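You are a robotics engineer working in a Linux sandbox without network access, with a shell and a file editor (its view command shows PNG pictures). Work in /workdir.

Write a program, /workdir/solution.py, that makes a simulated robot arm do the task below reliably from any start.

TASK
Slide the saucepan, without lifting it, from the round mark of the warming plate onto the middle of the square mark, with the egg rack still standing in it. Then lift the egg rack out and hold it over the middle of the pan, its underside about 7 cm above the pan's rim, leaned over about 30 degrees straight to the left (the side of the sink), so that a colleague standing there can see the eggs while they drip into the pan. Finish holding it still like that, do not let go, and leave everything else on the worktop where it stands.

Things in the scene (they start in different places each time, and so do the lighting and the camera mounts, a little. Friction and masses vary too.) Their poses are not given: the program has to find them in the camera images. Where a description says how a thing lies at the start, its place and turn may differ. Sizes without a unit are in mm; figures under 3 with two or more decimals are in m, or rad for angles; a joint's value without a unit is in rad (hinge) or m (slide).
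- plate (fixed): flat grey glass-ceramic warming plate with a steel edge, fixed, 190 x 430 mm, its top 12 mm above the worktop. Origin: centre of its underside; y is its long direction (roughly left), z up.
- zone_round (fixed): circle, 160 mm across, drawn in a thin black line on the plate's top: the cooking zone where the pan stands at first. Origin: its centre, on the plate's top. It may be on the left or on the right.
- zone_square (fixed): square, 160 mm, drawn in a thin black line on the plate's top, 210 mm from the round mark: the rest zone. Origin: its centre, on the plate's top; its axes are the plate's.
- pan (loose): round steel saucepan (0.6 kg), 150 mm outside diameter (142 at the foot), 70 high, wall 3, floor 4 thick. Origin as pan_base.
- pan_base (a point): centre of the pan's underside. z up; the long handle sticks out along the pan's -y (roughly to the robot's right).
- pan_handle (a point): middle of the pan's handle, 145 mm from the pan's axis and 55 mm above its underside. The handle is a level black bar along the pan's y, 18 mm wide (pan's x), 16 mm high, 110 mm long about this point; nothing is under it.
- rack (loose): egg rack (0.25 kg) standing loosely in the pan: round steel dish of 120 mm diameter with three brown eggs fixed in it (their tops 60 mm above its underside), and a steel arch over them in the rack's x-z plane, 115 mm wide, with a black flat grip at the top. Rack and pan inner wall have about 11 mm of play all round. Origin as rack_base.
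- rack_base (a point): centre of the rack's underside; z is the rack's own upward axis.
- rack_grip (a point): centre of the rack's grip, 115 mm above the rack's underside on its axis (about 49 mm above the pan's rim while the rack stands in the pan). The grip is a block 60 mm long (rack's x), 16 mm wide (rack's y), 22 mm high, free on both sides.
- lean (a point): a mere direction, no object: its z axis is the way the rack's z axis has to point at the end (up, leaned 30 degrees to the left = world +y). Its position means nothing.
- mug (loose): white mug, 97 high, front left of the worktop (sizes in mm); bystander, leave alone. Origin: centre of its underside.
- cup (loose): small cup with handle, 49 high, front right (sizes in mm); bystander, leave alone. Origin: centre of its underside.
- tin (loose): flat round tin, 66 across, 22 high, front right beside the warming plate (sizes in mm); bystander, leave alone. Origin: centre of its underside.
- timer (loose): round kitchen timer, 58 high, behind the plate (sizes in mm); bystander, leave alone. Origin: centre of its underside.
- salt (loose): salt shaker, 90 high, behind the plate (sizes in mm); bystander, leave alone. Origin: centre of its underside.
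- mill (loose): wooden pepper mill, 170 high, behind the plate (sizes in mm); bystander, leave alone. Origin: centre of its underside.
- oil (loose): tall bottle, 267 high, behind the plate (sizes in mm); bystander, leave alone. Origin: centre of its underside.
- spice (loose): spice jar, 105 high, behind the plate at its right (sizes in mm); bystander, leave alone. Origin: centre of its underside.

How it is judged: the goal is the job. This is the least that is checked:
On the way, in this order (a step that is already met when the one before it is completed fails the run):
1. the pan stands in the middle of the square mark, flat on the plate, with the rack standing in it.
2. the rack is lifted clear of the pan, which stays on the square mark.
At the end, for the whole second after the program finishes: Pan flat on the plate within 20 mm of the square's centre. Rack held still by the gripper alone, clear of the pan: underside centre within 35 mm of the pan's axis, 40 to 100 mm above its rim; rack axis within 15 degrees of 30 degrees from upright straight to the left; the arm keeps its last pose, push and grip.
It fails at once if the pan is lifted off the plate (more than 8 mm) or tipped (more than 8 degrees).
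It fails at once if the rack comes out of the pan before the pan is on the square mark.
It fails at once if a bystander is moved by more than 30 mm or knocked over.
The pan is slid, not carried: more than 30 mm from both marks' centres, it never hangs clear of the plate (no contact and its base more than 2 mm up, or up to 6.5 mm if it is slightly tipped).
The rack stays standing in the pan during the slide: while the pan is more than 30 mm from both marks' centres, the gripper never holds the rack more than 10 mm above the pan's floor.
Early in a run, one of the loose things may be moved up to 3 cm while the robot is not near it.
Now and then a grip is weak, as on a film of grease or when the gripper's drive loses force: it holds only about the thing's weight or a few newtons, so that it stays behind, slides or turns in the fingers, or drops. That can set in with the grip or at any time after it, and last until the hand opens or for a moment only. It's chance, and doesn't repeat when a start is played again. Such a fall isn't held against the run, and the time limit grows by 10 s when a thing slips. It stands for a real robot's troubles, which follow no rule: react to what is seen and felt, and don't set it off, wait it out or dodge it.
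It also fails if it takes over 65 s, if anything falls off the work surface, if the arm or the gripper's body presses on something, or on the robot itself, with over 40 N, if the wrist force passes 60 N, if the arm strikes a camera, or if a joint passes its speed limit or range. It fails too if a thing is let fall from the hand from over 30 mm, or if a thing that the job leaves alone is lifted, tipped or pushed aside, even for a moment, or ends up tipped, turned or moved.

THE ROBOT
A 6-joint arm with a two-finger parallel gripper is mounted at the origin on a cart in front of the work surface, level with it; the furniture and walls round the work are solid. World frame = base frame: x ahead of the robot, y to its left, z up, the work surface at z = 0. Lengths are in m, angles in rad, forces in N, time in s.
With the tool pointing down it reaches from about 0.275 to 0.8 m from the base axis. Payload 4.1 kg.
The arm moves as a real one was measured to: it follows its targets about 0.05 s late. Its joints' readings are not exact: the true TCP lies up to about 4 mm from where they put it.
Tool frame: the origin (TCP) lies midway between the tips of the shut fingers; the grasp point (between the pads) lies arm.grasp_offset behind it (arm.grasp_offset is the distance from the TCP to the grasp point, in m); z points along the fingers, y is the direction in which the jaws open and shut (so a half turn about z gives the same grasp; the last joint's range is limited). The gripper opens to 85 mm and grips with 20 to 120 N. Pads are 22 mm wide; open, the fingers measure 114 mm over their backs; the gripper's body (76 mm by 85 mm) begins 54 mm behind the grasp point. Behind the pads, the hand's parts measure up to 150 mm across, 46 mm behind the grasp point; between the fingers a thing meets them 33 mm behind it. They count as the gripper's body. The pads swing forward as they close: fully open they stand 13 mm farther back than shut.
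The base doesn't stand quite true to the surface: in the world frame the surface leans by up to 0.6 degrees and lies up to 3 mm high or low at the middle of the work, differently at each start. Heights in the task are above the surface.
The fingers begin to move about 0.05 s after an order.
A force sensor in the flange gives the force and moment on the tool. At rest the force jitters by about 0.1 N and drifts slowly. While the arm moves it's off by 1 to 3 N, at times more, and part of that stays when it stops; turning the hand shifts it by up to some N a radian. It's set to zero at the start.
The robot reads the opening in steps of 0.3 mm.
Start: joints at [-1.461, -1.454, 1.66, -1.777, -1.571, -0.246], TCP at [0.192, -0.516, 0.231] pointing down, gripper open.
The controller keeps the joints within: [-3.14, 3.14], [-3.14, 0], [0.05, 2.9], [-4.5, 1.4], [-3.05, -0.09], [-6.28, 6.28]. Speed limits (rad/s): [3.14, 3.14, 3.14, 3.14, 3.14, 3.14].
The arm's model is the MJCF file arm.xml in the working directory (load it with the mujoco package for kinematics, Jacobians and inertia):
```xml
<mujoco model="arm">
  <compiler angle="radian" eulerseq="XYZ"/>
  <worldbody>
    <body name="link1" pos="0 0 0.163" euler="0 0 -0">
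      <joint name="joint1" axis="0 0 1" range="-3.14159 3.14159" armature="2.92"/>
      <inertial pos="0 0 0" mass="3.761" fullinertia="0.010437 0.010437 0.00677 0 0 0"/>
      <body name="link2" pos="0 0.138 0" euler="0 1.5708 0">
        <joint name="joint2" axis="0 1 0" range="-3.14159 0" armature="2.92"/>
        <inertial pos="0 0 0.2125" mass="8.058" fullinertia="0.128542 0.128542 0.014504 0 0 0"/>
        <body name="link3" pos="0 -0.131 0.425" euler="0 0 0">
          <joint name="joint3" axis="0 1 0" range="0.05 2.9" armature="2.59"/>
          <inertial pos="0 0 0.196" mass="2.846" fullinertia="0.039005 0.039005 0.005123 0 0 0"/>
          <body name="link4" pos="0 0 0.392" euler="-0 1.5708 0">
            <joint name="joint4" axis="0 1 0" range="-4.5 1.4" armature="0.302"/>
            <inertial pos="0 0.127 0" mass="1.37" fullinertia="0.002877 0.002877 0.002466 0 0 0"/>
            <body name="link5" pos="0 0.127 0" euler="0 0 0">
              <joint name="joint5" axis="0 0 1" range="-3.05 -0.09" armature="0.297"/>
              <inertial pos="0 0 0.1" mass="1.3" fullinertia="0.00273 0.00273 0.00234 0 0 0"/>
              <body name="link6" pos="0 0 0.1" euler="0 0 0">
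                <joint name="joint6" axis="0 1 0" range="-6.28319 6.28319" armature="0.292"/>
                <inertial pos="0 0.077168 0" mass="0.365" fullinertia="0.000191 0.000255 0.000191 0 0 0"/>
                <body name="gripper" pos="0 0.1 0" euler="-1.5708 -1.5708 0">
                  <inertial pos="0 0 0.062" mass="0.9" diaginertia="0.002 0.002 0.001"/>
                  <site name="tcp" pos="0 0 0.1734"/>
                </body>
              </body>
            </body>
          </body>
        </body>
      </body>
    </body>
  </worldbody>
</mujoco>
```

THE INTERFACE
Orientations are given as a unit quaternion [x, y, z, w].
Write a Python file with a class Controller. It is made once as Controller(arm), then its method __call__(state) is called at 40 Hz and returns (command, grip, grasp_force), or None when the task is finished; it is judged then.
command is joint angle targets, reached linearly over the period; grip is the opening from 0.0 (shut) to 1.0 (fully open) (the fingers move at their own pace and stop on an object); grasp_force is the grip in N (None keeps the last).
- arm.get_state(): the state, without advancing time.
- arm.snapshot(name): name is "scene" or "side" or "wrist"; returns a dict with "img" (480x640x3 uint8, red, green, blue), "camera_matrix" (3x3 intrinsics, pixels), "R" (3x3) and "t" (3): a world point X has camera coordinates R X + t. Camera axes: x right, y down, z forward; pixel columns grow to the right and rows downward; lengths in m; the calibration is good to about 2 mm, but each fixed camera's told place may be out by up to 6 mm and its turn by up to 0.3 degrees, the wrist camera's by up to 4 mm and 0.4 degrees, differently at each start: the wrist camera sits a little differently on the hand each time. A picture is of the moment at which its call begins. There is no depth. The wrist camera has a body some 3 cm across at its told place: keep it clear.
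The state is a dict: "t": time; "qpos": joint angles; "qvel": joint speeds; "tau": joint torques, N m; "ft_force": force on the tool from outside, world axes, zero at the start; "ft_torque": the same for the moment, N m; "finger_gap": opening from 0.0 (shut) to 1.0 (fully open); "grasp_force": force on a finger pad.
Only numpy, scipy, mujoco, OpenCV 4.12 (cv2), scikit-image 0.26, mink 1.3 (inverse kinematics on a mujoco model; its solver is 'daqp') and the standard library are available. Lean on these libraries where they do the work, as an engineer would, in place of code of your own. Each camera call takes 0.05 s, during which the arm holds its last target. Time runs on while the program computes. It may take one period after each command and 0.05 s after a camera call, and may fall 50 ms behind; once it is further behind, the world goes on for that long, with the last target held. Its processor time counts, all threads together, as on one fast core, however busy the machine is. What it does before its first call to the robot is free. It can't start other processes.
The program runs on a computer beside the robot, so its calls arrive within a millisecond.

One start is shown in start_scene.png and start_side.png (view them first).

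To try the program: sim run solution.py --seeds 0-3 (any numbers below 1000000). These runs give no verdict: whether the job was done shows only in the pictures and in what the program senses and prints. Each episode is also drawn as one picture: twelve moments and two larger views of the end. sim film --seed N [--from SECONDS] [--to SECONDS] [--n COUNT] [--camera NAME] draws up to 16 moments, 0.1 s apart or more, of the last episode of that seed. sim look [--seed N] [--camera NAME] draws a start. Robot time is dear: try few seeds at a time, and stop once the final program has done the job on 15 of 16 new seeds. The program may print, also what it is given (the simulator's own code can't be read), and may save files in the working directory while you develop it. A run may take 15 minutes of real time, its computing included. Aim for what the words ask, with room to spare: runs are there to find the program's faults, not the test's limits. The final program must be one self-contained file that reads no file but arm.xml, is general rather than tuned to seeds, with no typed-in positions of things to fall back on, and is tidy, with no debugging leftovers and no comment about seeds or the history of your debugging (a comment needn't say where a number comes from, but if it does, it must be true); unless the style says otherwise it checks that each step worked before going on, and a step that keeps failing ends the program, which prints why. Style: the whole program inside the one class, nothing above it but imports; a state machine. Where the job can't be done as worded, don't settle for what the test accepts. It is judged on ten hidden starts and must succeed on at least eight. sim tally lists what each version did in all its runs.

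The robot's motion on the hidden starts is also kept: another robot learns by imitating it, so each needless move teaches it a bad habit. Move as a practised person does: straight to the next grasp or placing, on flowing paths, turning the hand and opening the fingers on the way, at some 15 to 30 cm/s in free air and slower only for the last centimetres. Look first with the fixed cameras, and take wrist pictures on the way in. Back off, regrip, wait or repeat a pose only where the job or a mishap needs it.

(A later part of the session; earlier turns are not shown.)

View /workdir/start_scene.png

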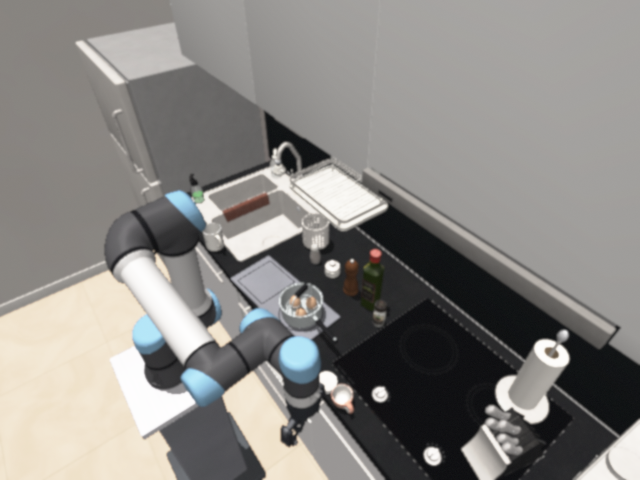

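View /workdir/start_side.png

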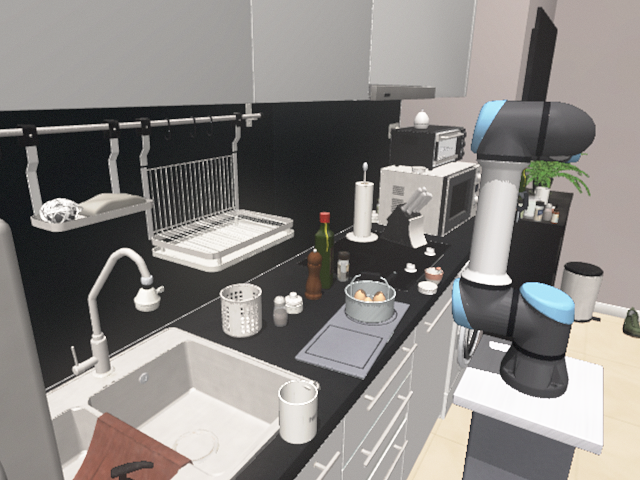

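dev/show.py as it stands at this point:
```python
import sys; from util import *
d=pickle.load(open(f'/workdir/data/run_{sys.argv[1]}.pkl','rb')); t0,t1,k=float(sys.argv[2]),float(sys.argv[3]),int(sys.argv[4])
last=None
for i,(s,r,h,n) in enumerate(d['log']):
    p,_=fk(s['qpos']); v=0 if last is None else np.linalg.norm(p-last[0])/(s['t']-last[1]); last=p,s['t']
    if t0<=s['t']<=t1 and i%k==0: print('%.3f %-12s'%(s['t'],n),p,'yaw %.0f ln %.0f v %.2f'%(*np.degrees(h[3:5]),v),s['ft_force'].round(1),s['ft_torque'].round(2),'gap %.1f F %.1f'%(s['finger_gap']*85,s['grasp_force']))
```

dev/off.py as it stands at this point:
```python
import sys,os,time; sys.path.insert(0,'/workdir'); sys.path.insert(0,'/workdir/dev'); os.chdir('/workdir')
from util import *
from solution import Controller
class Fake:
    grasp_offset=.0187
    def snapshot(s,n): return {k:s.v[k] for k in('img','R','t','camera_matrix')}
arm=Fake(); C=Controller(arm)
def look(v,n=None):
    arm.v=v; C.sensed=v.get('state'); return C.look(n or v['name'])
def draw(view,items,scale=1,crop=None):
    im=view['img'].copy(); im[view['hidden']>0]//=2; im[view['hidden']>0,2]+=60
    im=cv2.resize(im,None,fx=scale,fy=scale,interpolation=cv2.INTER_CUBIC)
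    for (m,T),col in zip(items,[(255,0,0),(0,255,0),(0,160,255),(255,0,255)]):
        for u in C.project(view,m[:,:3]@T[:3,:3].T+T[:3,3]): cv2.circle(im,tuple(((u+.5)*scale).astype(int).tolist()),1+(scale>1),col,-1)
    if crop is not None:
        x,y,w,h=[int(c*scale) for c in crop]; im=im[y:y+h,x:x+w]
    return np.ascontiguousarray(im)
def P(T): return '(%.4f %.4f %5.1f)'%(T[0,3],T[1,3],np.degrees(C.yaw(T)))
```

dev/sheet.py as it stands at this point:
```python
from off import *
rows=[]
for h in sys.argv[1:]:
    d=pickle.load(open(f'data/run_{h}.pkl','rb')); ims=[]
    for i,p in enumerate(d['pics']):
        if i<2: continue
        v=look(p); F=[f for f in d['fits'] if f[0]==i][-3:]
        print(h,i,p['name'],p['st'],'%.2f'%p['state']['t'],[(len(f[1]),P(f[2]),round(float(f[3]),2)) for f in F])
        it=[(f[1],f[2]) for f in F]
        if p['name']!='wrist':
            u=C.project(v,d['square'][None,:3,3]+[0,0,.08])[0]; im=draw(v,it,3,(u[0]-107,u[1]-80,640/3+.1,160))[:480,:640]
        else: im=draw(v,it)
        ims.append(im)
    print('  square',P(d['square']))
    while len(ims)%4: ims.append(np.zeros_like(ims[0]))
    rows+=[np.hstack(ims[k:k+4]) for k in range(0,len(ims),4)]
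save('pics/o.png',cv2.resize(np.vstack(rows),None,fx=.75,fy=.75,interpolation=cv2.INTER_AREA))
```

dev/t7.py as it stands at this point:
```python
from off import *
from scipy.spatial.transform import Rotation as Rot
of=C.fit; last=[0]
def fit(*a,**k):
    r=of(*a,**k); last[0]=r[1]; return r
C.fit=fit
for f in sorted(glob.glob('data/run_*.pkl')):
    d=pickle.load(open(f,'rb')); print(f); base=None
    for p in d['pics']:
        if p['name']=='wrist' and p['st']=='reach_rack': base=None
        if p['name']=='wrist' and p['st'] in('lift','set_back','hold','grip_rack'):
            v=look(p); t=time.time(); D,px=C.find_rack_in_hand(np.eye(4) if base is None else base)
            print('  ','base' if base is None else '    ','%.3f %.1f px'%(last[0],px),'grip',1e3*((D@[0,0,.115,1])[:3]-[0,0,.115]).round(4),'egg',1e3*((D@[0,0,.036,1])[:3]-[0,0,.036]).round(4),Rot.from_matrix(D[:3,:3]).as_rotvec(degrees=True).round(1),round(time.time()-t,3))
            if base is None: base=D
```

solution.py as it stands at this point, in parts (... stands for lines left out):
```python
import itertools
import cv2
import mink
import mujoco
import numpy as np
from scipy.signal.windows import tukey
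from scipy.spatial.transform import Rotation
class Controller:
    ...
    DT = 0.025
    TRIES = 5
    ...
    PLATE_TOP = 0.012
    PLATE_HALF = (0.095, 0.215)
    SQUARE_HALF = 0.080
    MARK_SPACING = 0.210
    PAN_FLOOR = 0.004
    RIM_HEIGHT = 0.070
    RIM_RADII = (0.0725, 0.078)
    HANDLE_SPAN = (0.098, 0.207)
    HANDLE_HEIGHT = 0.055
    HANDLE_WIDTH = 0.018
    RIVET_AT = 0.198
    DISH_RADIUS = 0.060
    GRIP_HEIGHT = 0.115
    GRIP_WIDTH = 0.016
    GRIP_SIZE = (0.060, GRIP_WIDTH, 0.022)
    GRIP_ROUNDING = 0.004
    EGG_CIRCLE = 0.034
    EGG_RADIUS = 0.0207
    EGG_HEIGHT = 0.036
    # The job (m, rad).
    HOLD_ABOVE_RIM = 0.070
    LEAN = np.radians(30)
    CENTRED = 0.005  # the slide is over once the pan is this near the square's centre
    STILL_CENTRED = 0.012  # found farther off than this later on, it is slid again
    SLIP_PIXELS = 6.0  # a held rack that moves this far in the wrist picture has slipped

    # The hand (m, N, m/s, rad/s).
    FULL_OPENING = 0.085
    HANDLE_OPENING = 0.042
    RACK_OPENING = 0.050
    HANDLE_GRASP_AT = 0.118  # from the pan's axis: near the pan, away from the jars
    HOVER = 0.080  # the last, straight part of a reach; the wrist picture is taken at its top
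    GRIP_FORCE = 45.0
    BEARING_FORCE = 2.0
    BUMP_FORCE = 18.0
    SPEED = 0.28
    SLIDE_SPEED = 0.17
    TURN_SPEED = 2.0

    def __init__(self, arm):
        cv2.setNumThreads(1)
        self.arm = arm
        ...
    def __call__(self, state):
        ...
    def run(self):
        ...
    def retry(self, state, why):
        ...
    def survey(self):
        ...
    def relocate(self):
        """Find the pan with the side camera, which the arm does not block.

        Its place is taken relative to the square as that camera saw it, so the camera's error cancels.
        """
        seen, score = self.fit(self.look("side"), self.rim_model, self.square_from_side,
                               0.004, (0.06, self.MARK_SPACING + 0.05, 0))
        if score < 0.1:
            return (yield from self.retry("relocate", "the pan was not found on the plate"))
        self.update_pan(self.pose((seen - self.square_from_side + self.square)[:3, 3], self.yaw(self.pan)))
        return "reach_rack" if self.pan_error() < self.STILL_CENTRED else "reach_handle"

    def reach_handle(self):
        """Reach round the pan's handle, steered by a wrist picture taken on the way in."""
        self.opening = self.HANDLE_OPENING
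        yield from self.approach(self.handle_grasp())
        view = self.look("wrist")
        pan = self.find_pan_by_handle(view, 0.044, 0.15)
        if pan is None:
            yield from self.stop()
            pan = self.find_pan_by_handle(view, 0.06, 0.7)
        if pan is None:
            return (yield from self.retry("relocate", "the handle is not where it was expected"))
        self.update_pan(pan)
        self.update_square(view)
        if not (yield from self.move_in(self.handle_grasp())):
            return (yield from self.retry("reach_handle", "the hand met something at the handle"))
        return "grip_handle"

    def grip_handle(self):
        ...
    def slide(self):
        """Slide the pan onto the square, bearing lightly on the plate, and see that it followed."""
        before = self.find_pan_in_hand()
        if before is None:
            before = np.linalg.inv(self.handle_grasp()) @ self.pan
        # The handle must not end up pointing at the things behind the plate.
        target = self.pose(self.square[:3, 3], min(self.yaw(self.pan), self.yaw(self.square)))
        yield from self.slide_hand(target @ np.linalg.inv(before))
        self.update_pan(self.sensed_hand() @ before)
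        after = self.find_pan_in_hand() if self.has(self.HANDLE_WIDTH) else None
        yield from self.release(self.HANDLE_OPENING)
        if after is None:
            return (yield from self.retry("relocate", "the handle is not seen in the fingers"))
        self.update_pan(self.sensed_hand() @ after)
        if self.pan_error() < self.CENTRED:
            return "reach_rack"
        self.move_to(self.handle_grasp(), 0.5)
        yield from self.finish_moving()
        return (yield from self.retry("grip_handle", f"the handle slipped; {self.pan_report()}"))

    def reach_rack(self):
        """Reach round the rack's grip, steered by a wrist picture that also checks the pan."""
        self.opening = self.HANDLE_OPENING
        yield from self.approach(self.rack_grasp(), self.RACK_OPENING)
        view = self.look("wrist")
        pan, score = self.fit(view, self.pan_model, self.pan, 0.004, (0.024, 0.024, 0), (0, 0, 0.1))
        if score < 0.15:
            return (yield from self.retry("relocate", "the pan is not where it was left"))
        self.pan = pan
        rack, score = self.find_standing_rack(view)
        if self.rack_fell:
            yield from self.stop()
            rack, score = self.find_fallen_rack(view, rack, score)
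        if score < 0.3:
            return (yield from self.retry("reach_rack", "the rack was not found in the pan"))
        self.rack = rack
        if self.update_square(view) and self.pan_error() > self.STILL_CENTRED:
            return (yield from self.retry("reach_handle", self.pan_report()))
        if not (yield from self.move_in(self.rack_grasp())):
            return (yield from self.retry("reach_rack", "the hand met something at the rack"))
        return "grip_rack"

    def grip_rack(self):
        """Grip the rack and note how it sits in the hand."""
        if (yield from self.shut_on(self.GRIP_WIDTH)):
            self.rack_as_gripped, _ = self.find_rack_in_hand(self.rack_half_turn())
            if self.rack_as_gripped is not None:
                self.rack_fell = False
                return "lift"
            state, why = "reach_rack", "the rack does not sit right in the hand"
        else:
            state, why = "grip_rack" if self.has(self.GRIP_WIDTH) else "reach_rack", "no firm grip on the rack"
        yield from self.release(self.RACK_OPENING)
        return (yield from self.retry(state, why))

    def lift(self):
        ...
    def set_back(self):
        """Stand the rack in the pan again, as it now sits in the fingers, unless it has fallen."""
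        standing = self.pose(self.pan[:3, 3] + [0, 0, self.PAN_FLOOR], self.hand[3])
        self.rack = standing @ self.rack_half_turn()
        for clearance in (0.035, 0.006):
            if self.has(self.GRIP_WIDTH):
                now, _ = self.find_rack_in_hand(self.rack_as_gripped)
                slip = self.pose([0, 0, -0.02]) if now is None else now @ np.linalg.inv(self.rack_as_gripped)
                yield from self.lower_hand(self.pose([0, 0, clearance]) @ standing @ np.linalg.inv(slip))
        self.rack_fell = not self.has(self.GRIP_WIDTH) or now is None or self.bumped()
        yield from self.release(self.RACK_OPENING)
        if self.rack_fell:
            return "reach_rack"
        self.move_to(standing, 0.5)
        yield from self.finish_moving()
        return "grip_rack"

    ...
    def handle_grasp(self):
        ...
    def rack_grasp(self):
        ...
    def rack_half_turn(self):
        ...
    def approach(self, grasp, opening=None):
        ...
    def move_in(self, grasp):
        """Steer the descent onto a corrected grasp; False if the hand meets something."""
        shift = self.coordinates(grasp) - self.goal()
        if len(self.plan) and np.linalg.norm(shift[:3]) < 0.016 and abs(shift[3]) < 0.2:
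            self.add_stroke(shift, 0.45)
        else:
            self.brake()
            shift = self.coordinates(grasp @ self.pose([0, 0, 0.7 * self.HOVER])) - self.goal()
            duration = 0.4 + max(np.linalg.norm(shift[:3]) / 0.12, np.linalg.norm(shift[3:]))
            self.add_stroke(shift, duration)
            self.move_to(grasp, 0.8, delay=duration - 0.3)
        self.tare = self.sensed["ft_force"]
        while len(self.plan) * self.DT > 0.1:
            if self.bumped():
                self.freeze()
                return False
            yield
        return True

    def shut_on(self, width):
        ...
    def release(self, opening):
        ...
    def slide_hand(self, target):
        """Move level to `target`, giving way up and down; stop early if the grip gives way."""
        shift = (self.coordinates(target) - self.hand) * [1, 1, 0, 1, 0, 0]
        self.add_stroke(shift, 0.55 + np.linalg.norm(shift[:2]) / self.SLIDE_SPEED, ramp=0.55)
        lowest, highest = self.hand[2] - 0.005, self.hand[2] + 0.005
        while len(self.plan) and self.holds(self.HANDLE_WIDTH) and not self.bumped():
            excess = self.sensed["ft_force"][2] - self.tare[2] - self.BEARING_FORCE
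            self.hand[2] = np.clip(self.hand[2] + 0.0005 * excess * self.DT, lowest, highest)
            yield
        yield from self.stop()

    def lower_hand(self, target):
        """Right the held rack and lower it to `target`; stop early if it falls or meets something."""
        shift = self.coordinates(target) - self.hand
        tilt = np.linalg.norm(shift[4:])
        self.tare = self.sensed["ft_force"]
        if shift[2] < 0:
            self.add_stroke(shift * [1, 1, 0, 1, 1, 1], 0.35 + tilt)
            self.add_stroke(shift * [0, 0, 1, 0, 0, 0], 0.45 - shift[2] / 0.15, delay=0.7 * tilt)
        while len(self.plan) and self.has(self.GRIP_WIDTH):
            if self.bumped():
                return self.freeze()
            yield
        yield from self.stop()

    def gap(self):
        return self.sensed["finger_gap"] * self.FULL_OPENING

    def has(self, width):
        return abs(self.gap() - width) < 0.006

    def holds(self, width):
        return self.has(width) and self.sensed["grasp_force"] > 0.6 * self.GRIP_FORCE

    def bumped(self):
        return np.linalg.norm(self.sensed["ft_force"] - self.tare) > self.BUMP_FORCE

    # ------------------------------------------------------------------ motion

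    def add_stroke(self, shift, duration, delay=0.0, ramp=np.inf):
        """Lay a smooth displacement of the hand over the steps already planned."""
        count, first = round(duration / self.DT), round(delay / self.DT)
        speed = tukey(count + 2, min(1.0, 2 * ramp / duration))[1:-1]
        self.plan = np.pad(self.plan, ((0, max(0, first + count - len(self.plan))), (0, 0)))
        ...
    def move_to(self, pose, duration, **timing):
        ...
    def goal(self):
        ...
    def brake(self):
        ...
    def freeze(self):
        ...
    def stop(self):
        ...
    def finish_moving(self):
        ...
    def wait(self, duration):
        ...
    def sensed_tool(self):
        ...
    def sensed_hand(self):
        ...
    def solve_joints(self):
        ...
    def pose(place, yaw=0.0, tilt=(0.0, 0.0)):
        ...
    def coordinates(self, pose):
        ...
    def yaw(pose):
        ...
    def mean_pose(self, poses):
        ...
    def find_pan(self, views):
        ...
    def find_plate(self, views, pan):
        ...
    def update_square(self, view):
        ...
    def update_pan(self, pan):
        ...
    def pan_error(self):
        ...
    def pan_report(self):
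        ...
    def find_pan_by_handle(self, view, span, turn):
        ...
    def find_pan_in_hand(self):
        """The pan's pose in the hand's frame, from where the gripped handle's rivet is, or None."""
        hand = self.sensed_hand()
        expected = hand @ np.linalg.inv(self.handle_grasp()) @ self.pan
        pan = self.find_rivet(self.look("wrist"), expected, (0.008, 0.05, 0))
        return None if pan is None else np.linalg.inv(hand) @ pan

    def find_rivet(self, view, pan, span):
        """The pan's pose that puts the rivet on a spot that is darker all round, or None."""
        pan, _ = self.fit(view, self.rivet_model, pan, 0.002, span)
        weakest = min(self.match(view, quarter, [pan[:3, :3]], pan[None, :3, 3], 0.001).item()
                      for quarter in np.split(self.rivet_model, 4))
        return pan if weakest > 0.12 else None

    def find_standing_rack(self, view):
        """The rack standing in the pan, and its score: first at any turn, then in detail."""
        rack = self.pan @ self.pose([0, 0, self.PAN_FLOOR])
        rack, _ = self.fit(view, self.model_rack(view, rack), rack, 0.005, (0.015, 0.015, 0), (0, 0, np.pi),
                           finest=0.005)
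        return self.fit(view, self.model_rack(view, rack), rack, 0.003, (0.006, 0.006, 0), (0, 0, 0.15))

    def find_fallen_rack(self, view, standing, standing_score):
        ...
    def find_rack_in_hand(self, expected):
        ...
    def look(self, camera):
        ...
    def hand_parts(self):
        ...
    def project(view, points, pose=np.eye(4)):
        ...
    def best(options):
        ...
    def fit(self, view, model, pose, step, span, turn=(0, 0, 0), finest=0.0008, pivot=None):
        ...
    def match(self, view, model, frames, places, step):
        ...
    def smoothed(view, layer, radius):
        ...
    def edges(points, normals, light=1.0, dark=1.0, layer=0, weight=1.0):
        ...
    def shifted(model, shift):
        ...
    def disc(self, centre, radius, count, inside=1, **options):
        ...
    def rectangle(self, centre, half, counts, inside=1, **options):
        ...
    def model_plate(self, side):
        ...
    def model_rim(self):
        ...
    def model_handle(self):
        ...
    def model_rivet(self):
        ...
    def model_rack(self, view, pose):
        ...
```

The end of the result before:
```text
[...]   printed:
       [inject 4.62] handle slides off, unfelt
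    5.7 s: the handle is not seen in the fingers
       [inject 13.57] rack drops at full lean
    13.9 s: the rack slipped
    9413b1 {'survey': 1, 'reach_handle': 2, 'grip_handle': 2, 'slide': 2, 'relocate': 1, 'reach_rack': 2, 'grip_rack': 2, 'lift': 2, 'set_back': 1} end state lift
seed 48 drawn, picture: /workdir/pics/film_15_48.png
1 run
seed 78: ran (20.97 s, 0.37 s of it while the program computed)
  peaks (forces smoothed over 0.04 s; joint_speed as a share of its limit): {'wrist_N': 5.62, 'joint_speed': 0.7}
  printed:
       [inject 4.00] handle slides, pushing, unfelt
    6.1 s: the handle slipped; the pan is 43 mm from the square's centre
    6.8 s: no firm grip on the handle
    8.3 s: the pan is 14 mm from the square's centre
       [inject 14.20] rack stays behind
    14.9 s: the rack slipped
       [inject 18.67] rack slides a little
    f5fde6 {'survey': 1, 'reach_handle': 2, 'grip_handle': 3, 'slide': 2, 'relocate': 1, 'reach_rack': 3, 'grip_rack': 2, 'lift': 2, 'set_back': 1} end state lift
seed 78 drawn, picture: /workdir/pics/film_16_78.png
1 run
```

```bash
cd /workdir/dev; export OMP_NUM_THREADS=1; sed -i 's/fx=.75,fy=.75/fx=.5,fy=.5/; s/len(ims)%4/len(ims)%6/; s/ims\[k:k+4\]) for k in range(0,len(ims),4)/ims[k:k+6]) for k in range(0,len(ims),6)/' sheet.py; python sheet.py 9413b1 f5fde6; python show.py f5fde6 3.9 7.2 3; python show.py f5fde6 18.5 19.2 1;  sim film --seed 48 --from 13.4 --to 15 --camera side
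```

View /workdir/pics/o.png

```text
9413b1 2 wrist reach_handle 2.72 [(117, '(0.5146 0.1143  -5.2)', 0.35), (12, '(0.5136 0.1144  -5.2)', 0.8), (104, '(0.5291 -0.0963   2.9)', 0.31)]
9413b1 3 wrist slide 4.02 [(12, '(0.5196 0.1143  -5.1)', 0.8)]
9413b1 4 side relocate 5.79 [(80, '(0.5227 0.0618   3.2)', 0.39)]
9413b1 5 wrist reach_handle 6.94 [(117, '(0.5197 0.0574  -1.6)', 0.3), (12, '(0.5202 0.0569  -1.6)', 0.8), (104, '(0.5277 -0.0971   2.9)', 0.41)]
9413b1 6 wrist slide 7.89 [(12, '(0.5232 0.0577  -1.6)', 0.8)]
9413b1 7 wrist slide 9.44 [(12, '(0.5273 -0.0974  -1.6)', 0.69)]
9413b1 8 wrist reach_rack 11.04 [(82, '(0.5218 -0.0979   7.1)', 0.64), (82, '(0.5200 -0.0966  10.3)', 0.6), (104, '(0.5216 -0.0959   2.9)', 0.34)]
9413b1 9 wrist grip_rack 12.04 [(53, '(0.5188 -0.0998  10.3)', 0.5)]
9413b1 10 wrist lift 13.84 [(53, '(0.4893 -0.0931  -2.7)', 0.16)]
9413b1 11 wrist set_back 13.92 [(53, '(0.4880 -0.0982  -3.2)', 0.15)]
9413b1 12 wrist reach_rack 15.47 [(82, '(0.5206 -0.1093   4.4)', 0.63), (82, '(0.5203 -0.1095   5.4)', 0.64), (104, '(0.5216 -0.0967   2.9)', 0.3)]
9413b1 13 wrist grip_rack 17.22 [(53, '(0.5185 -0.1114   4.7)', 0.51)]
9413b1 14 wrist lift 19.02 [(53, '(0.5187 -0.1043   2.7)', 0.51)]
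9413b1 15 wrist end 19.09 []
9413b1 16 side end 19.09 []
  square (0.5216 -0.0967   2.9)
f5fde6 2 wrist reach_handle 2.10 [(117, '(0.5274 -0.0778  11.7)', 0.17), (12, '(0.5273 -0.0773  11.7)', 0.76), (104, '(0.5170 0.1280   3.6)', 0.1)]
f5fde6 3 wrist slide 3.58 [(12, '(0.5260 -0.0781  11.7)', 0.71)]
f5fde6 4 wrist slide 5.42 [(12, '(0.5251 0.1704   3.6)', 0.47)]
f5fde6 5 side relocate 6.80 [(80, '(0.5203 0.1482   3.5)', 0.26)]
f5fde6 6 wrist reach_rack 8.35 [(82, '(0.5304 0.1403   0.3)', 0.66), (82, '(0.5282 0.1411   0.3)', 0.65), (104, '(0.5237 0.1284   3.6)', 0.3)]
f5fde6 7 wrist reach_handle 9.85 [(117, '(0.5247 0.1419   3.9)', 0.26), (12, '(0.5248 0.1404   3.9)', 0.78), (104, '(0.5184 0.1296   3.6)', 0.21)]
f5fde6 8 wrist slide 10.78 [(12, '(0.5225 0.1407   3.9)', 0.78)]
f5fde6 9 wrist slide 11.50 [(12, '(0.5186 0.1297   3.6)', 0.79)]
f5fde6 10 wrist reach_rack 13.18 [(82, '(0.5213 0.1293  -0.4)', 0.66), (82, '(0.5243 0.1300  -1.1)', 0.65), (104, '(0.5237 0.1284   3.6)', 0.32)]
f5fde6 11 wrist grip_rack 14.20 [(53, '(0.5212 0.1322  -1.1)', 0.51)]
f5fde6 12 wrist reach_rack 15.90 [(82, '(0.5224 0.1314  -1.1)', 0.65), (82, '(0.5231 0.1322  -0.2)', 0.65), (104, '(0.5238 0.1277   3.6)', 0.33)]
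f5fde6 13 wrist grip_rack 17.69 [(53, '(0.5215 0.1342  -0.5)', 0.52)]
f5fde6 14 wrist lift 19.49 [(53, '(0.5243 0.1301  -1.4)', 0.52)]
f5fde6 15 wrist end 19.57 []
f5fde6 16 side end 19.57 []
  square (0.5238 0.1277   3.6)
3.950 slide        [ 0.5502 -0.1837  0.0514] yaw 101 ln -0 v 0.09 [ 0.1 -4.4  1.9] [-0.71 -0.09  0.05] gap 17.0 F 47.1
4.025 slide        [ 0.5492 -0.1756  0.0515] yaw 101 ln -0 v 0.12 [-0.5 -3.8  2.7] [-0.72 -0.1   0.05] gap 17.0 F 45.0
4.100 slide        [ 0.5478 -0.1649  0.0513] yaw 100 ln -0 v 0.16 [-0.2 -0.6  0.3] [-0.03 -0.01  0.  ] gap 18.9 F 45.0
4.175 slide        [ 0.5463 -0.1529  0.0512] yaw 100 ln -0 v 0.16 [-0.7 -2.3 -0. ] [-0.26  0.17  0.01] gap 18.9 F 45.0
4.250 slide        [ 0.5447 -0.1403  0.0511] yaw 99 ln -0 v 0.17 [-1.1 -1.3  0.5] [-0.23  0.16 -0.01] gap 18.9 F 45.0
4.325 slide        [ 0.5432 -0.128   0.0512] yaw 99 ln -0 v 0.17 [-0.5 -4.1  1.6] [-0.55 -0.01  0.03] gap 18.9 F 45.0
4.400 slide        [ 0.5417 -0.1154  0.0512] yaw 98 ln -0 v 0.17 [-0.4 -3.   2.8] [-0.55  0.    0.03] gap 18.9 F 45.0
4.475 slide        [ 0.5402 -0.1029  0.0513] yaw 98 ln -0 v 0.17 [-0.6 -4.2  2.6] [-0.56  0.02  0.05] gap 18.9 F 45.0
4.550 slide        [ 0.5386 -0.0904  0.0513] yaw 97 ln -0 v 0.17 [ 0.5 -3.7  3.3] [-0.6   0.02  0.04] gap 18.9 F 45.0
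4.625 slide        [ 0.5371 -0.0779  0.0514] yaw 97 ln -0 v 0.17 [-0.3 -3.9  3. ] [-0.6  -0.    0.02] gap 18.9 F 45.0
4.700 slide        [ 0.5355 -0.0654  0.0514] yaw 96 ln -0 v 0.17 [ 0.3 -3.1  2.5] [-0.57 -0.06 -0.01] gap 18.9 F 45.0
4.775 slide        [ 0.5339 -0.0528  0.0515] yaw 96 ln -0 v 0.17 [ 0.1 -3.9  2.4] [-0.59 -0.02  0.02] gap 18.9 F 45.0
4.850 slide        [ 0.5324 -0.0403  0.0515] yaw 95 ln -0 v 0.17 [ 0.  -3.6  3.9] [-0.57 -0.03  0.01] gap 18.9 F 45.0
4.925 slide        [ 0.5308 -0.0279  0.0515] yaw 95 ln -0 v 0.17 [-0.4 -3.6  3.2] [-0.55 -0.03  0.02] gap 18.9 F 45.0
5.000 slide        [ 0.5293 -0.0161  0.0515] yaw 94 ln -0 v 0.15 [-0.4 -2.6  2.5] [-0.45 -0.02  0.02] gap 18.9 F 45.0
5.075 slide        [ 0.5281 -0.0061  0.0516] yaw 94 ln -0 v 0.12 [-0.7 -2.8  1.8] [-0.4  -0.05 -0.  ] gap 18.9 F 45.0
5.150 slide        [0.5271 0.0016 0.0515] yaw 94 ln -0 v 0.09 [-0.9 -2.4  2.1] [-0.38 -0.02  0.01] gap 18.9 F 45.0
5.225 slide        [0.5264 0.0066 0.0515] yaw 94 ln -0 v 0.06 [ 0.1 -2.4  2.8] [-0.4  -0.02 -0.  ] gap 18.9 F 45.0
5.300 slide        [0.5261 0.0092 0.0516] yaw 94 ln -0 v 0.03 [-0.1 -2.8  2.4] [-0.43 -0.03  0.01] gap 18.9 F 45.0
5.375 slide        [0.526  0.0101 0.0516] yaw 94 ln -0 v 0.01 [-0.5 -3.   1.9] [-0.5  -0.03  0.01] gap 18.9 F 45.0
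5.500 slide        [0.526  0.0101 0.0516] yaw 94 ln -0 v 0.00 [ 0.2 -2.6  1.9] [-0.4  -0.03  0.01] gap 18.9 F 0.8
5.575 slide        [0.526  0.0101 0.0515] yaw 94 ln -0 v 0.00 [ 0.6 -2.7 -0.2] [-0.37 -0.16  0.  ] gap 24.9 F 0.8
5.650 slide        [0.5259 0.0102 0.0514] yaw 94 ln -0 v 0.00 [ 0.4 -2.8 -0.4] [-0.4  -0.19  0.  ] gap 35.9 F 0.7
5.725 slide        [0.5261 0.0118 0.0514] yaw 94 ln -0 v 0.04 [-0.7 -5.  -1.3] [-0.77  0.1   0.06] gap 41.9 F 1.2
5.800 slide        [0.527  0.0178 0.0513] yaw 94 ln -0 v 0.10 [-0.5 -4.6 -0.5] [-0.78  0.12  0.05] gap 41.9 F 1.2
5.875 slide        [0.5287 0.0283 0.0514] yaw 94 ln -0 v 0.16 [-0.2 -3.5  0.1] [-0.55  0.1   0.06] gap 41.9 F 1.0
5.950 slide        [0.5304 0.0401 0.0514] yaw 94 ln -0 v 0.15 [-0.9 -1.6 -0.2] [-0.28  0.06  0.04] gap 41.9 F 0.7
6.025 slide        [0.5317 0.0488 0.0515] yaw 94 ln -0 v 0.09 [ 0.1 -1.   0.9] [-0.11  0.03  0.01] gap 41.9 F 0.6
6.100 slide        [0.5323 0.0523 0.0515] yaw 94 ln -0 v 0.03 [-0.1 -1.8  1.2] [-0.26  0.07  0.03] gap 41.9 F 0.7
6.175 grip_handle  [0.5323 0.0527 0.0515] yaw 94 ln -0 v 0.00 [-0.6 -2.8  1.1] [-0.37  0.09  0.03] gap 41.9 F 0.7
6.250 grip_handle  [0.5325 0.0525 0.0516] yaw 94 ln -0 v 0.01 [ 1.4 -2.3  1.2] [-0.21 -0.32 -0.03] gap 36.1 F 0.6
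6.325 grip_handle  [0.5325 0.0525 0.0517] yaw 94 ln -0 v 0.00 [5.3 0.8 9.2] [ 0.47 -0.82 -0.55] gap 25.5 F 26.6
6.400 grip_handle  [0.5324 0.0526 0.0516] yaw 94 ln -0 v 0.00 [-0.6 -1.   0. ] [0.01 0.04 0.  ] gap 14.0 F 0.0
6.475 grip_handle  [0.5324 0.0526 0.0517] yaw 94 ln -0 v 0.00 [ 1.6 -1.2  1.5] [ 0.02 -0.33 -0.24] gap 10.9 F 43.9
6.550 grip_handle  [0.5325 0.0526 0.0517] yaw 94 ln -0 v 0.00 [ 1.4 -0.9  2.1] [ 0.06 -0.21 -0.16] gap 10.9 F 44.0
6.625 grip_handle  [0.5325 0.0526 0.0517] yaw 94 ln -0 v 0.00 [ 0.9 -0.9  2.1] [ 0.05 -0.22 -0.15] gap 10.9 F 44.0
6.700 grip_handle  [0.5323 0.0526 0.0515] yaw 94 ln -0 v 0.00 [ 0.4 -0.9  0.1] [-0.   -0.01 -0.02] gap 20.5 F 0.0
6.775 grip_handle  [0.5323 0.0526 0.0515] yaw 94 ln -0 v 0.00 [-0.  -0.8  0.2] [-0.01 -0.01 -0.01] gap 31.5 F 0.0
6.900 reach_rack   [0.5323 0.0526 0.0515] yaw 94 ln -0 v 0.00 [ 0.2 -1.1  0. ] [-0.02 -0.02 -0.02] gap 41.9 F 0.0
6.975 reach_rack   [0.5322 0.0526 0.0524] yaw 94 ln -0 v 0.02 [-0.  -0.9 -0.4] [-0.03 -0.02 -0.01] gap 41.9 F 0.0
7.050 reach_rack   [0.532  0.0526 0.0566] yaw 94 ln -0 v 0.07 [-0.1 -1.4 -1. ] [-0.01 -0.02 -0.  ] gap 41.9 F 0.0
7.125 reach_rack   [0.532  0.0526 0.0655] yaw 94 ln -0 v 0.14 [ 0.2 -0.9 -1.3] [-0.02 -0.02  0.01] gap 41.9 F 0.0
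7.200 reach_rack   [0.532  0.0527 0.0793] yaw 93 ln -0 v 0.20 [ 0.2 -0.6 -1.1] [-0.02 -0.02  0.01] gap 41.9 F 0.0
18.517 lift         [0.5259 0.1306 0.1968] yaw -1 ln -2 v 0.20 [-2.2 -4.9 -2. ] [-0.12  0.   -0.19] gap 15.3 F 47.8
18.542 lift         [0.526  0.131  0.2017] yaw -1 ln -3 v 0.20 [-3.3 -4.5 -1.9] [-0.11  0.03 -0.19] gap 15.3 F 47.8
18.567 lift         [0.5261 0.1316 0.2064] yaw -1 ln -3 v 0.19 [-2.9 -4.6 -1.6] [-0.11  0.02 -0.21] gap 15.3 F 47.8
18.592 lift         [0.5262 0.1323 0.211 ] yaw -1 ln -4 v 0.18 [-2.2 -4.4 -0.5] [-0.07 -0.01 -0.17] gap 15.3 F 47.8
18.617 lift         [0.5263 0.1332 0.2153] yaw -1 ln -5 v 0.18 [-2.7 -4.6 -1.6] [-0.06  0.02 -0.18] gap 15.3 F 47.8
18.642 lift         [0.5264 0.1343 0.2194] yaw -1 ln -6 v 0.17 [-2.7 -5.3 -1. ] [-0.02  0.02 -0.19] gap 15.3 F 47.8
18.667 lift         [0.5265 0.1355 0.2231] yaw -1 ln -7 v 0.16 [-2.9 -4.7 -0.7] [-0.    0.   -0.19] gap 15.3 F 47.8
18.692 lift         [0.5265 0.1369 0.2266] yaw -1 ln -8 v 0.15 [-3.5 -5.  -0.3] [ 0.04  0.01 -0.2 ] gap 15.3 F 45.0
18.717 lift         [0.5265 0.1384 0.2297] yaw -1 ln -9 v 0.14 [-3.  -5.1 -0.9] [ 0.1   0.   -0.18] gap 15.3 F 47.9
18.742 lift         [0.5266 0.1401 0.2326] yaw -1 ln -10 v 0.13 [-3.2 -5.2  1.2] [ 0.05 -0.   -0.2 ] gap 16.1 F 45.0
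18.767 lift         [0.5266 0.1419 0.2351] yaw -1 ln -11 v 0.12 [-2.6 -5.5 -1.5] [ 0.03 -0.1  -0.18] gap 15.3 F 45.0
18.792 lift         [0.5265 0.1438 0.2372] yaw -1 ln -12 v 0.11 [-2.4 -4.7 -1.7] [ 0.36  0.01 -0.21] gap 15.3 F 45.0
18.817 lift         [0.5265 0.1458 0.239 ] yaw -1 ln -14 v 0.11 [-2.3 -5.7 -1.6] [ 0.3   0.01 -0.2 ] gap 15.3 F 45.0
18.842 lift         [0.5265 0.1478 0.2404] yaw -1 ln -15 v 0.10 [-2.  -5.4 -1.8] [ 0.36 -0.02 -0.22] gap 15.3 F 45.0
18.867 lift         [0.5265 0.1499 0.2414] yaw -1 ln -16 v 0.09 [-2.6 -5.  -1. ] [ 0.43 -0.   -0.23] gap 15.3 F 45.0
18.892 lift         [0.5265 0.152  0.2422] yaw -1 ln -18 v 0.09 [-2.4 -5.1 -1.1] [ 0.51 -0.02 -0.21] gap 15.3 F 45.0
18.917 lift         [0.5265 0.1541 0.2426] yaw -1 ln -19 v 0.09 [-2.4 -5.3 -0.9] [ 0.56 -0.01 -0.22] gap 15.3 F 46.0
18.942 lift         [0.5265 0.1562 0.2428] yaw -1 ln -20 v 0.08 [-2.1 -4.1 -1.7] [ 0.64 -0.01 -0.22] gap 15.3 F 46.0
18.967 lift         [0.5265 0.1583 0.2427] yaw -1 ln -21 v 0.08 [-2.3 -5.5 -1.1] [ 0.71 -0.01 -0.24] gap 15.3 F 46.0
18.992 lift         [0.5264 0.1603 0.2424] yaw -1 ln -22 v 0.08 [-2.5 -4.9 -0.9] [ 0.76 -0.03 -0.24] gap 15.3 F 46.0
19.017 lift         [0.5264 0.1622 0.2419] yaw -1 ln -23 v 0.08 [-3.  -4.3 -1.6] [ 0.82 -0.03 -0.25] gap 15.3 F 46.0
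19.042 lift         [0.5264 0.1641 0.2413] yaw -1 ln -24 v 0.08 [-2.9 -4.7 -1.7] [ 0.89 -0.04 -0.25] gap 15.3 F 46.0
19.067 lift         [0.5264 0.1658 0.2406] yaw -1 ln -25 v 0.07 [-2.6 -4.6 -1.4] [ 0.94 -0.04 -0.25] gap 15.3 F 46.0
19.092 lift         [0.5264 0.1674 0.2399] yaw -1 ln -26 v 0.07 [-2.9 -4.5 -1.5] [ 0.99 -0.04 -0.26] gap 15.3 F 46.0
19.117 lift         [0.5263 0.1689 0.2392] yaw -1 ln -27 v 0.07 [-3.1 -4.7 -1.1] [ 1.05 -0.06 -0.25] gap 15.3 F 46.0
19.142 lift         [0.5263 0.1703 0.2385] yaw -1 ln -27 v 0.06 [-3.3 -4.6 -1.2] [ 1.09 -0.05 -0.25] gap 15.3 F 46.0
19.167 lift         [0.5263 0.1715 0.2378] yaw -1 ln -28 v 0.06 [-3.2 -4.3 -1.5] [ 1.13 -0.06 -0.25] gap 15.3 F 46.0
19.192 lift         [0.5263 0.1726 0.2373] yaw -1 ln -28 v 0.05 [-2.5 -3.9 -1.7] [ 1.15 -0.06 -0.23] gap 15.3 F 46.0
picture: /workdir/dev/pics/part_0_48.png
```

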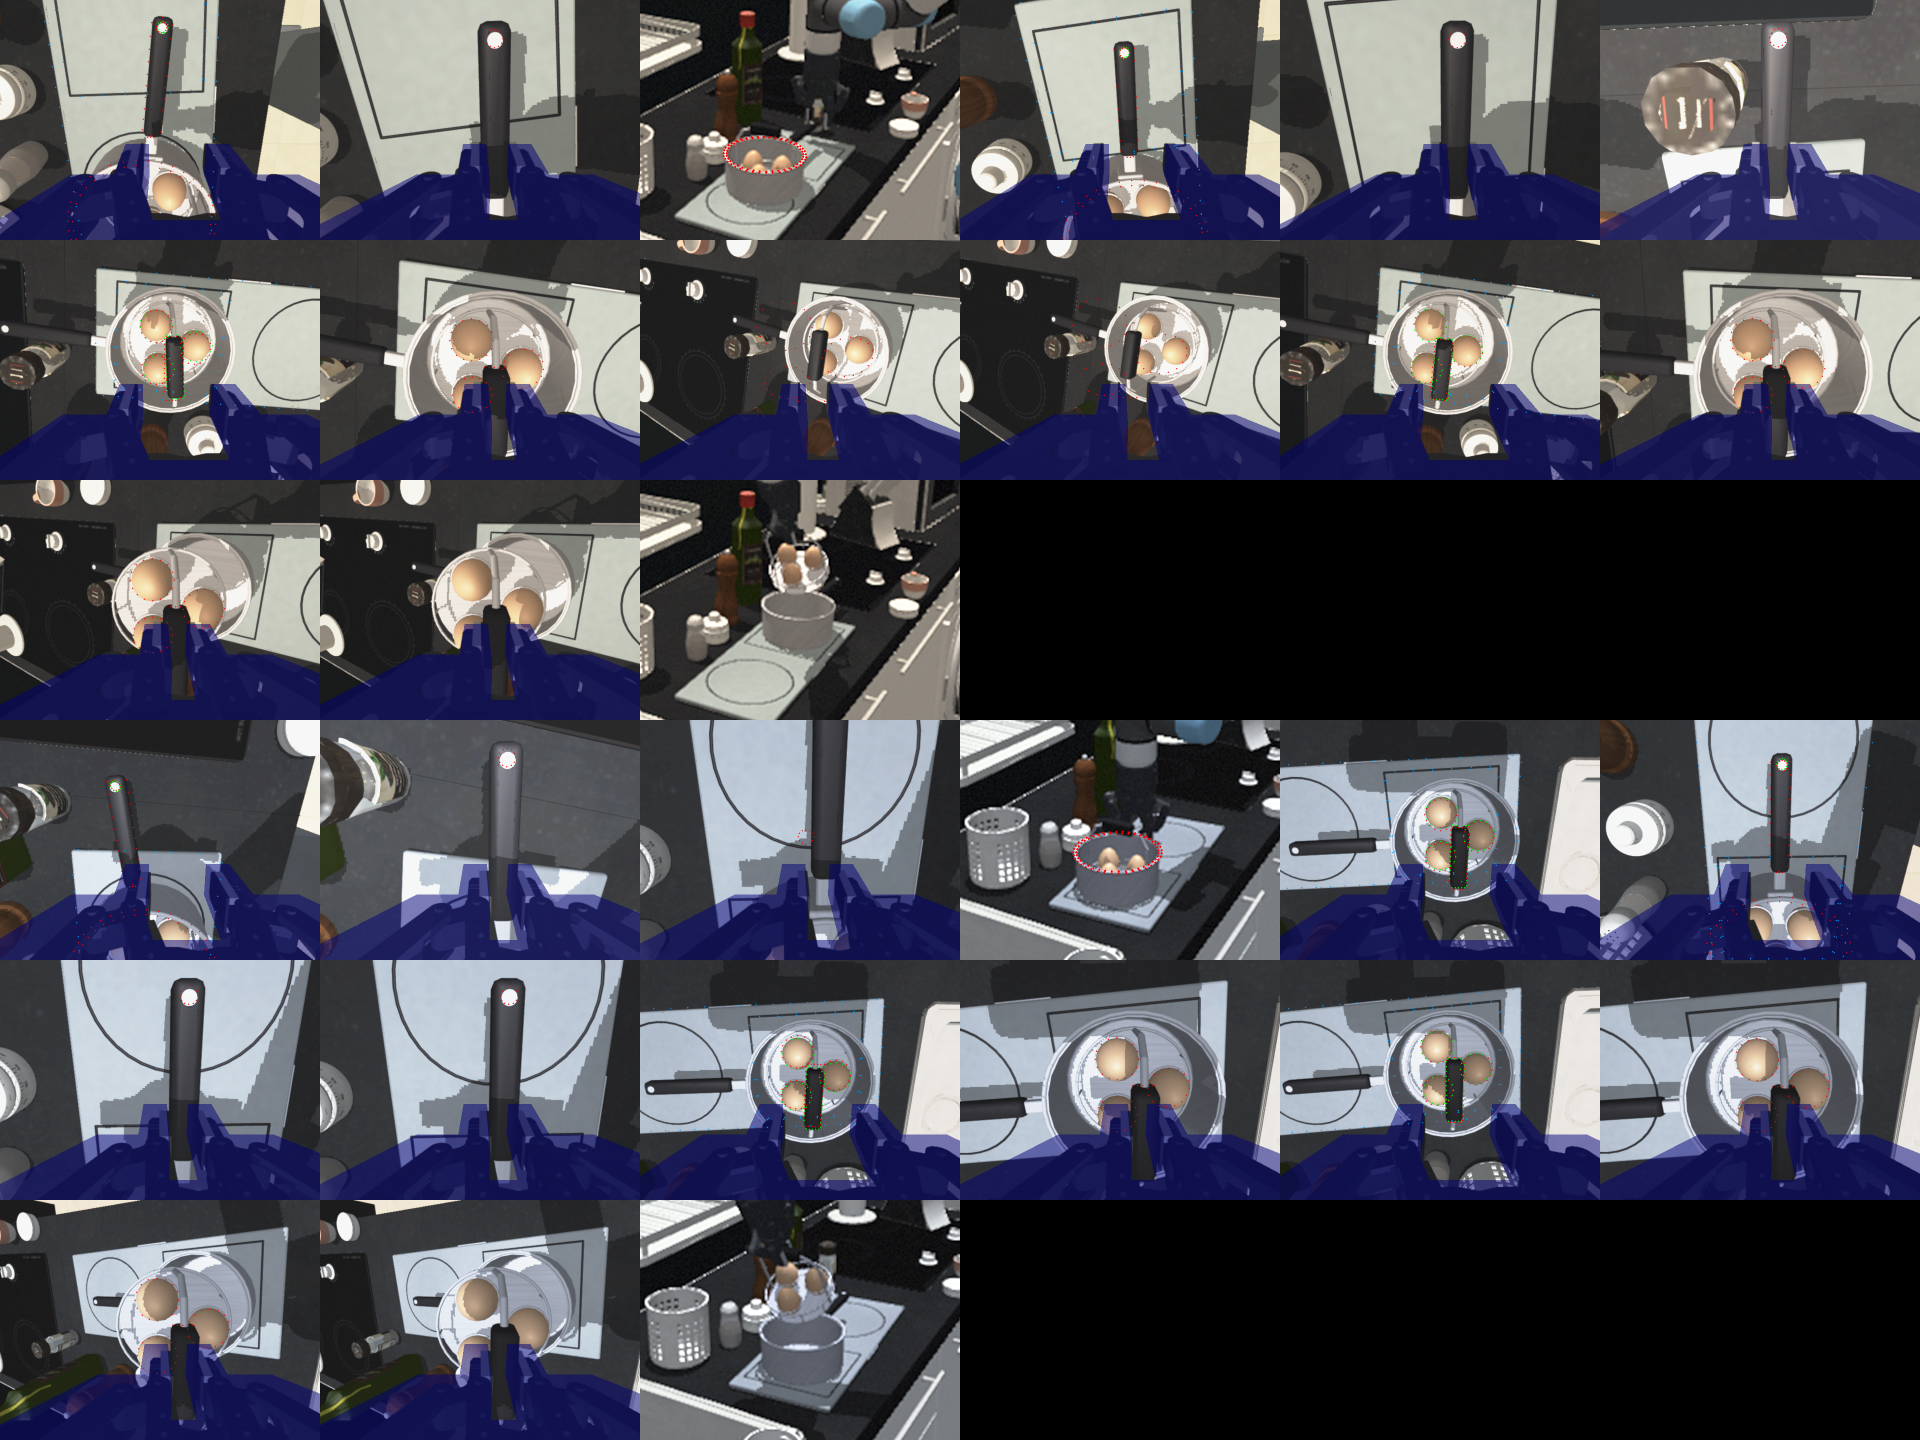

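```bash
cd /workdir; rm -rf dev/pics; python - <<'E'
s=open('solution.py').read()
def rep(a,b,cnt=1):
    global s
    assert s.count(a)>=1,a
    s=s.replace(a,b)
def between(a,b,new):
    global s
    i=s.index(a); j=s.index(b,i); s=s[:i]+new+s[j:]
between("    def find_rivet","    def find_standing_rack",'''    def find_rivet(self, view, pan, span):
        """The pan's pose that puts the rivet on a spot that is evenly darker all round, or None."""
        pan, score = self.fit(view, self.rivet_model, pan, 0.002, span)
        weakest = min(self.match(view, point[None], [pan[:3, :3]], pan[None, :3, 3], 0.003).item()
                      for point in self.rivet_model)
        return pan if weakest > max(0.12, 0.6 * score) else None

''')
rep('''        return "reach_rack" if self.pan_error() < self.STILL_CENTRED else "reach_handle"''','''        return "reach_rack" if self.pan_error() < self.CENTRED else "reach_handle"''')
rep('''        self.update_square(view)
        if not (yield from self.move_in(self.handle_grasp())):''','''        self.update_square(view)
        if self.pan_error() < self.CENTRED:
            return (yield from self.retry("reach_rack", "the pan stands on the square after all"))
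        if not (yield from self.move_in(self.handle_grasp())):''')
between("        # The handle must not end up","        self.update_pan(self.sensed_hand() @ before)",'''        yaw = min(self.yaw(self.pan), self.yaw(self.square) - self.HANDLE_TO_FRONT)
        start = self.hand.copy()
        yield from self.slide_hand(self.pose(self.square[:3, 3], yaw) @ np.linalg.inv(before))
''')
rep('''        if after is None:
            return''','''        if after is None:
            # The pads may have slid up against the pan: come off it before rising.
            back = (start - self.hand) * [1, 1, 0, 0, 0, 0]
            self.add_stroke(back * 0.006 / max(np.linalg.norm(back), 0.006), 0.25)
            yield from self.finish_moving()
            return''')
rep("    HOVER = 0.080","    HANDLE_TO_FRONT = 0.08  # the slide leaves the handle turned at least this far from the jars\n    HOVER = 0.080")
rep("# The hand (m, N, m/s, rad/s).","# The hand (m, rad, N, m/s, rad/s).")
rep("    BUMP_FORCE = 18.0\n","    BUMP_FORCE = 9.0\n    SNAG_FORCE = 18.0\n")
rep("self.holds(self.HANDLE_WIDTH) and not self.bumped():","self.holds(self.HANDLE_WIDTH) and self.load() < self.SNAG_FORCE:")
between("    def bumped(self):","    # ------------------------------------------------------------------ motion",'''    def load(self):
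        return np.linalg.norm(self.sensed["ft_force"] - self.tare)

''')
between("        for clearance in (0.035, 0.006):","        yield from self.release(self.RACK_OPENING)\n        if self.rack_fell",'''        for clearance in (0.035, 0.006):
            self.rack_fell = not self.has(self.GRIP_WIDTH)
            if self.rack_fell:
                break
            now, _ = self.find_rack_in_hand(self.rack_as_gripped)
            slip = self.pose([0, 0, -0.02]) if now is None else now @ np.linalg.inv(self.rack_as_gripped)
            lowered = yield from self.lower_hand(self.pose([0, 0, clearance]) @ standing @ np.linalg.inv(slip))
            self.rack_fell = now is None or not lowered
            if not lowered:
                break
''')
between("    def lower_hand","    def gap",'''    def lower_hand(self, target):
        """Right the held rack and lower it to `target`; False if it falls or meets something."""
        shift = self.coordinates(target) - self.hand
        tilt = np.linalg.norm(shift[4:])
        if shift[2] < 0:
            self.add_stroke(shift * [1, 1, 0, 1, 1, 1], 0.35 + tilt)
            self.add_stroke(shift * [0, 0, 1, 0, 0, 0], 0.45 - shift[2] / 0.15, delay=0.7 * tilt)
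        self.tare = self.sensed["ft_force"]
        while len(self.plan) and self.has(self.GRIP_WIDTH):
            if self.load() > self.BUMP_FORCE:
                self.freeze()
                return False
            yield
        yield from self.stop()
        return self.has(self.GRIP_WIDTH)

''')
rep("            if self.bumped():","            if self.load() > self.BUMP_FORCE:")
open('solution.py','w').write(s)
E
grep -n bumped solution.py; cat > dev/t9.py <<'E'
from off import *
for f in sorted(glob.glob('data/run_*.pkl')):
    d=pickle.load(open(f,'rb')); out=[]
    for i,m,T,s in d['fits']:
        if len(m)==12:
            v=look(d['pics'][i]); w=min(C.match(v,p[None],[T[:3,:3]],T[None,:3,3],.003).item() for p in m); out.append('%.2f/%.2f'%(w,s))
    L=d['log']; dev=[]
    for p in d['pics']:
        if p['st'].startswith('reach'):
            seg=[l for l in L if l[0]['t']>=p['state']['t'] and l[0]['t']<p['state']['t']+1.6]
            k=next((k for k,l in enumerate(seg) if l[3]!=p['st']),len(seg)); F=np.array([l[0]['ft_force'] for l in seg[:k]])
            if len(F): dev.append(np.linalg.norm(F-F[0],axis=1).max().round(1))
    print(f[9:15],*out,'| descent load',*dev)
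E
OMP_NUM_THREADS=1 python dev/t9.py; python dev/show.py 9413b1 8.8 10.4 2
```

```text
2e901c 0.73/0.76 0.72/0.76 0.78/0.80 | descent load 2.3 2.0
3b702e 0.63/0.71 0.46/0.59 0.73/0.76 | descent load 2.0 2.2
9413b1 0.76/0.80 0.77/0.80 0.76/0.80 0.77/0.80 0.58/0.69 | descent load 2.1 2.6 2.4 2.1
97d729 | descent load 6.4 5.2
9bbd68 | descent load 8.4 3.5
a5c546 0.70/0.75 0.67/0.73 0.25/0.53 | descent load 2.4 1.3 3.2
d362bb 0.77/0.79 0.74/0.76 0.76/0.77 | descent load 2.4 1.8 2.7
e9dd5e 0.77/0.78 0.77/0.78 0.78/0.79 | descent load 2.1 1.8
f5fde6 0.72/0.76 0.64/0.71 -0.04/0.47 0.75/0.78 0.74/0.78 0.75/0.79 | descent load 2.5 1.5 2.4 2.0 1.9
8.817 slide        [ 0.5192 -0.156   0.0519] yaw 88 ln 0 v 0.17 [0.1 3.2 3.2] [ 0.83  0.09 -0.02] gap 17.0 F 46.4
8.867 slide        [ 0.5195 -0.1644  0.0519] yaw 88 ln 0 v 0.17 [-0.3  3.8  2.8] [ 0.84  0.1  -0.02] gap 17.0 F 46.5
8.917 slide        [ 0.5197 -0.1728  0.052 ] yaw 88 ln 0 v 0.17 [-1.1  3.3  3. ] [ 0.84  0.12 -0.01] gap 17.0 F 46.5
8.967 slide        [ 0.5199 -0.1811  0.052 ] yaw 88 ln 0 v 0.16 [-1.   3.   3.2] [ 0.8   0.1  -0.01] gap 17.0 F 46.5
9.017 slide        [ 0.5202 -0.1888  0.0521] yaw 88 ln 0 v 0.15 [-0.8  2.7  2.8] [ 0.7   0.11 -0.01] gap 17.0 F 46.5
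9.067 slide        [ 0.5204 -0.1958  0.0521] yaw 88 ln 0 v 0.14 [-0.7  1.9  4.3] [ 0.7   0.1  -0.02] gap 17.0 F 46.6
9.117 slide        [ 0.5206 -0.2018  0.0523] yaw 88 ln 0 v 0.11 [0.2 1.7 4.1] [ 0.72  0.12 -0.02] gap 17.0 F 46.6
9.167 slide        [ 0.5207 -0.2067  0.0523] yaw 88 ln 0 v 0.09 [-1.   2.5  4.3] [ 0.69  0.11 -0.01] gap 17.0 F 46.6
9.217 slide        [ 0.5208 -0.2104  0.0523] yaw 88 ln 0 v 0.07 [-0.7  2.   3.6] [ 0.67  0.09 -0.02] gap 17.0 F 46.6
9.267 slide        [ 0.5208 -0.2129  0.0524] yaw 88 ln 0 v 0.04 [-0.3  2.5  2.8] [ 0.66  0.07 -0.01] gap 17.0 F 46.5
9.317 slide        [ 0.5209 -0.2144  0.0524] yaw 88 ln 0 v 0.03 [-0.4  2.3  2.9] [ 0.67  0.07 -0.01] gap 17.0 F 46.4
9.367 slide        [ 0.5209 -0.2151  0.0524] yaw 88 ln 0 v 0.01 [-0.   2.7  2.7] [ 0.69  0.05 -0.01] gap 17.0 F 46.4
9.417 slide        [ 0.5209 -0.2153  0.0524] yaw 88 ln 0 v 0.00 [0.2 2.6 2. ] [ 0.71 -0.02 -0.02] gap 17.0 F 46.3
9.517 slide        [ 0.5209 -0.2153  0.0524] yaw 88 ln 0 v 0.00 [0.3 2.1 1.6] [ 0.51 -0.08 -0.03] gap 17.0 F 46.3
9.567 slide        [ 0.5208 -0.2153  0.0523] yaw 88 ln 0 v 0.00 [-0.5 -0.1 -0.6] [ 0.02 -0.03 -0.  ] gap 19.4 F 0.0
9.617 reach_rack   [ 0.5208 -0.2154  0.0523] yaw 88 ln 0 v 0.00 [-0.4  0.1 -0.5] [-0.02 -0.01 -0.  ] gap 26.6 F 0.0
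9.667 reach_rack   [ 0.5208 -0.2154  0.0524] yaw 88 ln 0 v 0.00 [-0.6  0.  -0.2] [ 0.   -0.   -0.01] gap 33.9 F 0.0
9.717 reach_rack   [ 0.5207 -0.2154  0.0527] yaw 88 ln 0 v 0.01 [-0.5  0.  -0.8] [ 0.   -0.02 -0.01] gap 41.1 F 0.0
9.767 reach_rack   [ 0.5206 -0.2154  0.0542] yaw 88 ln 0 v 0.04 [-0.5 -0.4 -1.1] [ 0.01 -0.01 -0.  ] gap 41.9 F 0.0
9.817 reach_rack   [ 0.5205 -0.2153  0.0574] yaw 88 ln 0 v 0.07 [-1.1 -0.1 -1.7] [ 0.01 -0.02 -0.01] gap 41.9 F 0.0
9.867 reach_rack   [ 0.5205 -0.2153  0.0628] yaw 88 ln 0 v 0.12 [-1.  -0.4 -1.6] [ 0.01 -0.01 -0.  ] gap 41.9 F 0.0
9.917 reach_rack   [ 0.5205 -0.2153  0.0705] yaw 88 ln 0 v 0.16 [-1.2 -0.1 -1.1] [ 0.   -0.02 -0.01] gap 41.9 F 0.0
9.967 reach_rack   [ 0.5205 -0.2153  0.0802] yaw 88 ln 0 v 0.20 [-1.  -1.2 -1.1] [-0.   -0.03 -0.01] gap 41.9 F 0.0
10.017 reach_rack   [ 0.5206 -0.2151  0.0915] yaw 87 ln 0 v 0.23 [-0.7 -1.  -0.5] [-0.03 -0.02 -0.01] gap 41.9 F 0.0
10.067 reach_rack   [ 0.5207 -0.2145  0.1035] yaw 86 ln 0 v 0.24 [ 0.4 -1.1 -0.7] [-0.05 -0.02 -0.01] gap 41.9 F 0.0
10.117 reach_rack   [ 0.5208 -0.2131  0.1157] yaw 84 ln 0 v 0.25 [ 0.3 -0.9 -0.8] [-0.08 -0.02 -0.  ] gap 41.9 F 0.0
10.167 reach_rack   [ 0.5209 -0.2105  0.1278] yaw 81 ln 0 v 0.25 [-0.  -0.9 -0.4] [-0.08 -0.02 -0.  ] gap 41.9 F 0.0
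10.217 reach_rack   [ 0.5211 -0.2068  0.1399] yaw 78 ln 0 v 0.25 [-1.5 -2.2 -0. ] [-0.08 -0.02 -0.01] gap 41.9 F 0.0
10.267 reach_rack   [ 0.5212 -0.2018  0.1519] yaw 73 ln 0 v 0.26 [-0.9 -1.6  0. ] [-0.07 -0.    0.  ] gap 41.9 F 0.0
10.317 reach_rack   [ 0.5215 -0.1957  0.1633] yaw 68 ln 0 v 0.26 [-0.3 -2.4  0.3] [-0.06 -0.02 -0.01] gap 41.9 F 0.0
10.367 reach_rack   [ 0.5218 -0.1887  0.1734] yaw 63 ln 0 v 0.24 [-0.8 -1.4  1.2] [-0.04 -0.01 -0.01] gap 41.9 F 0.0
```

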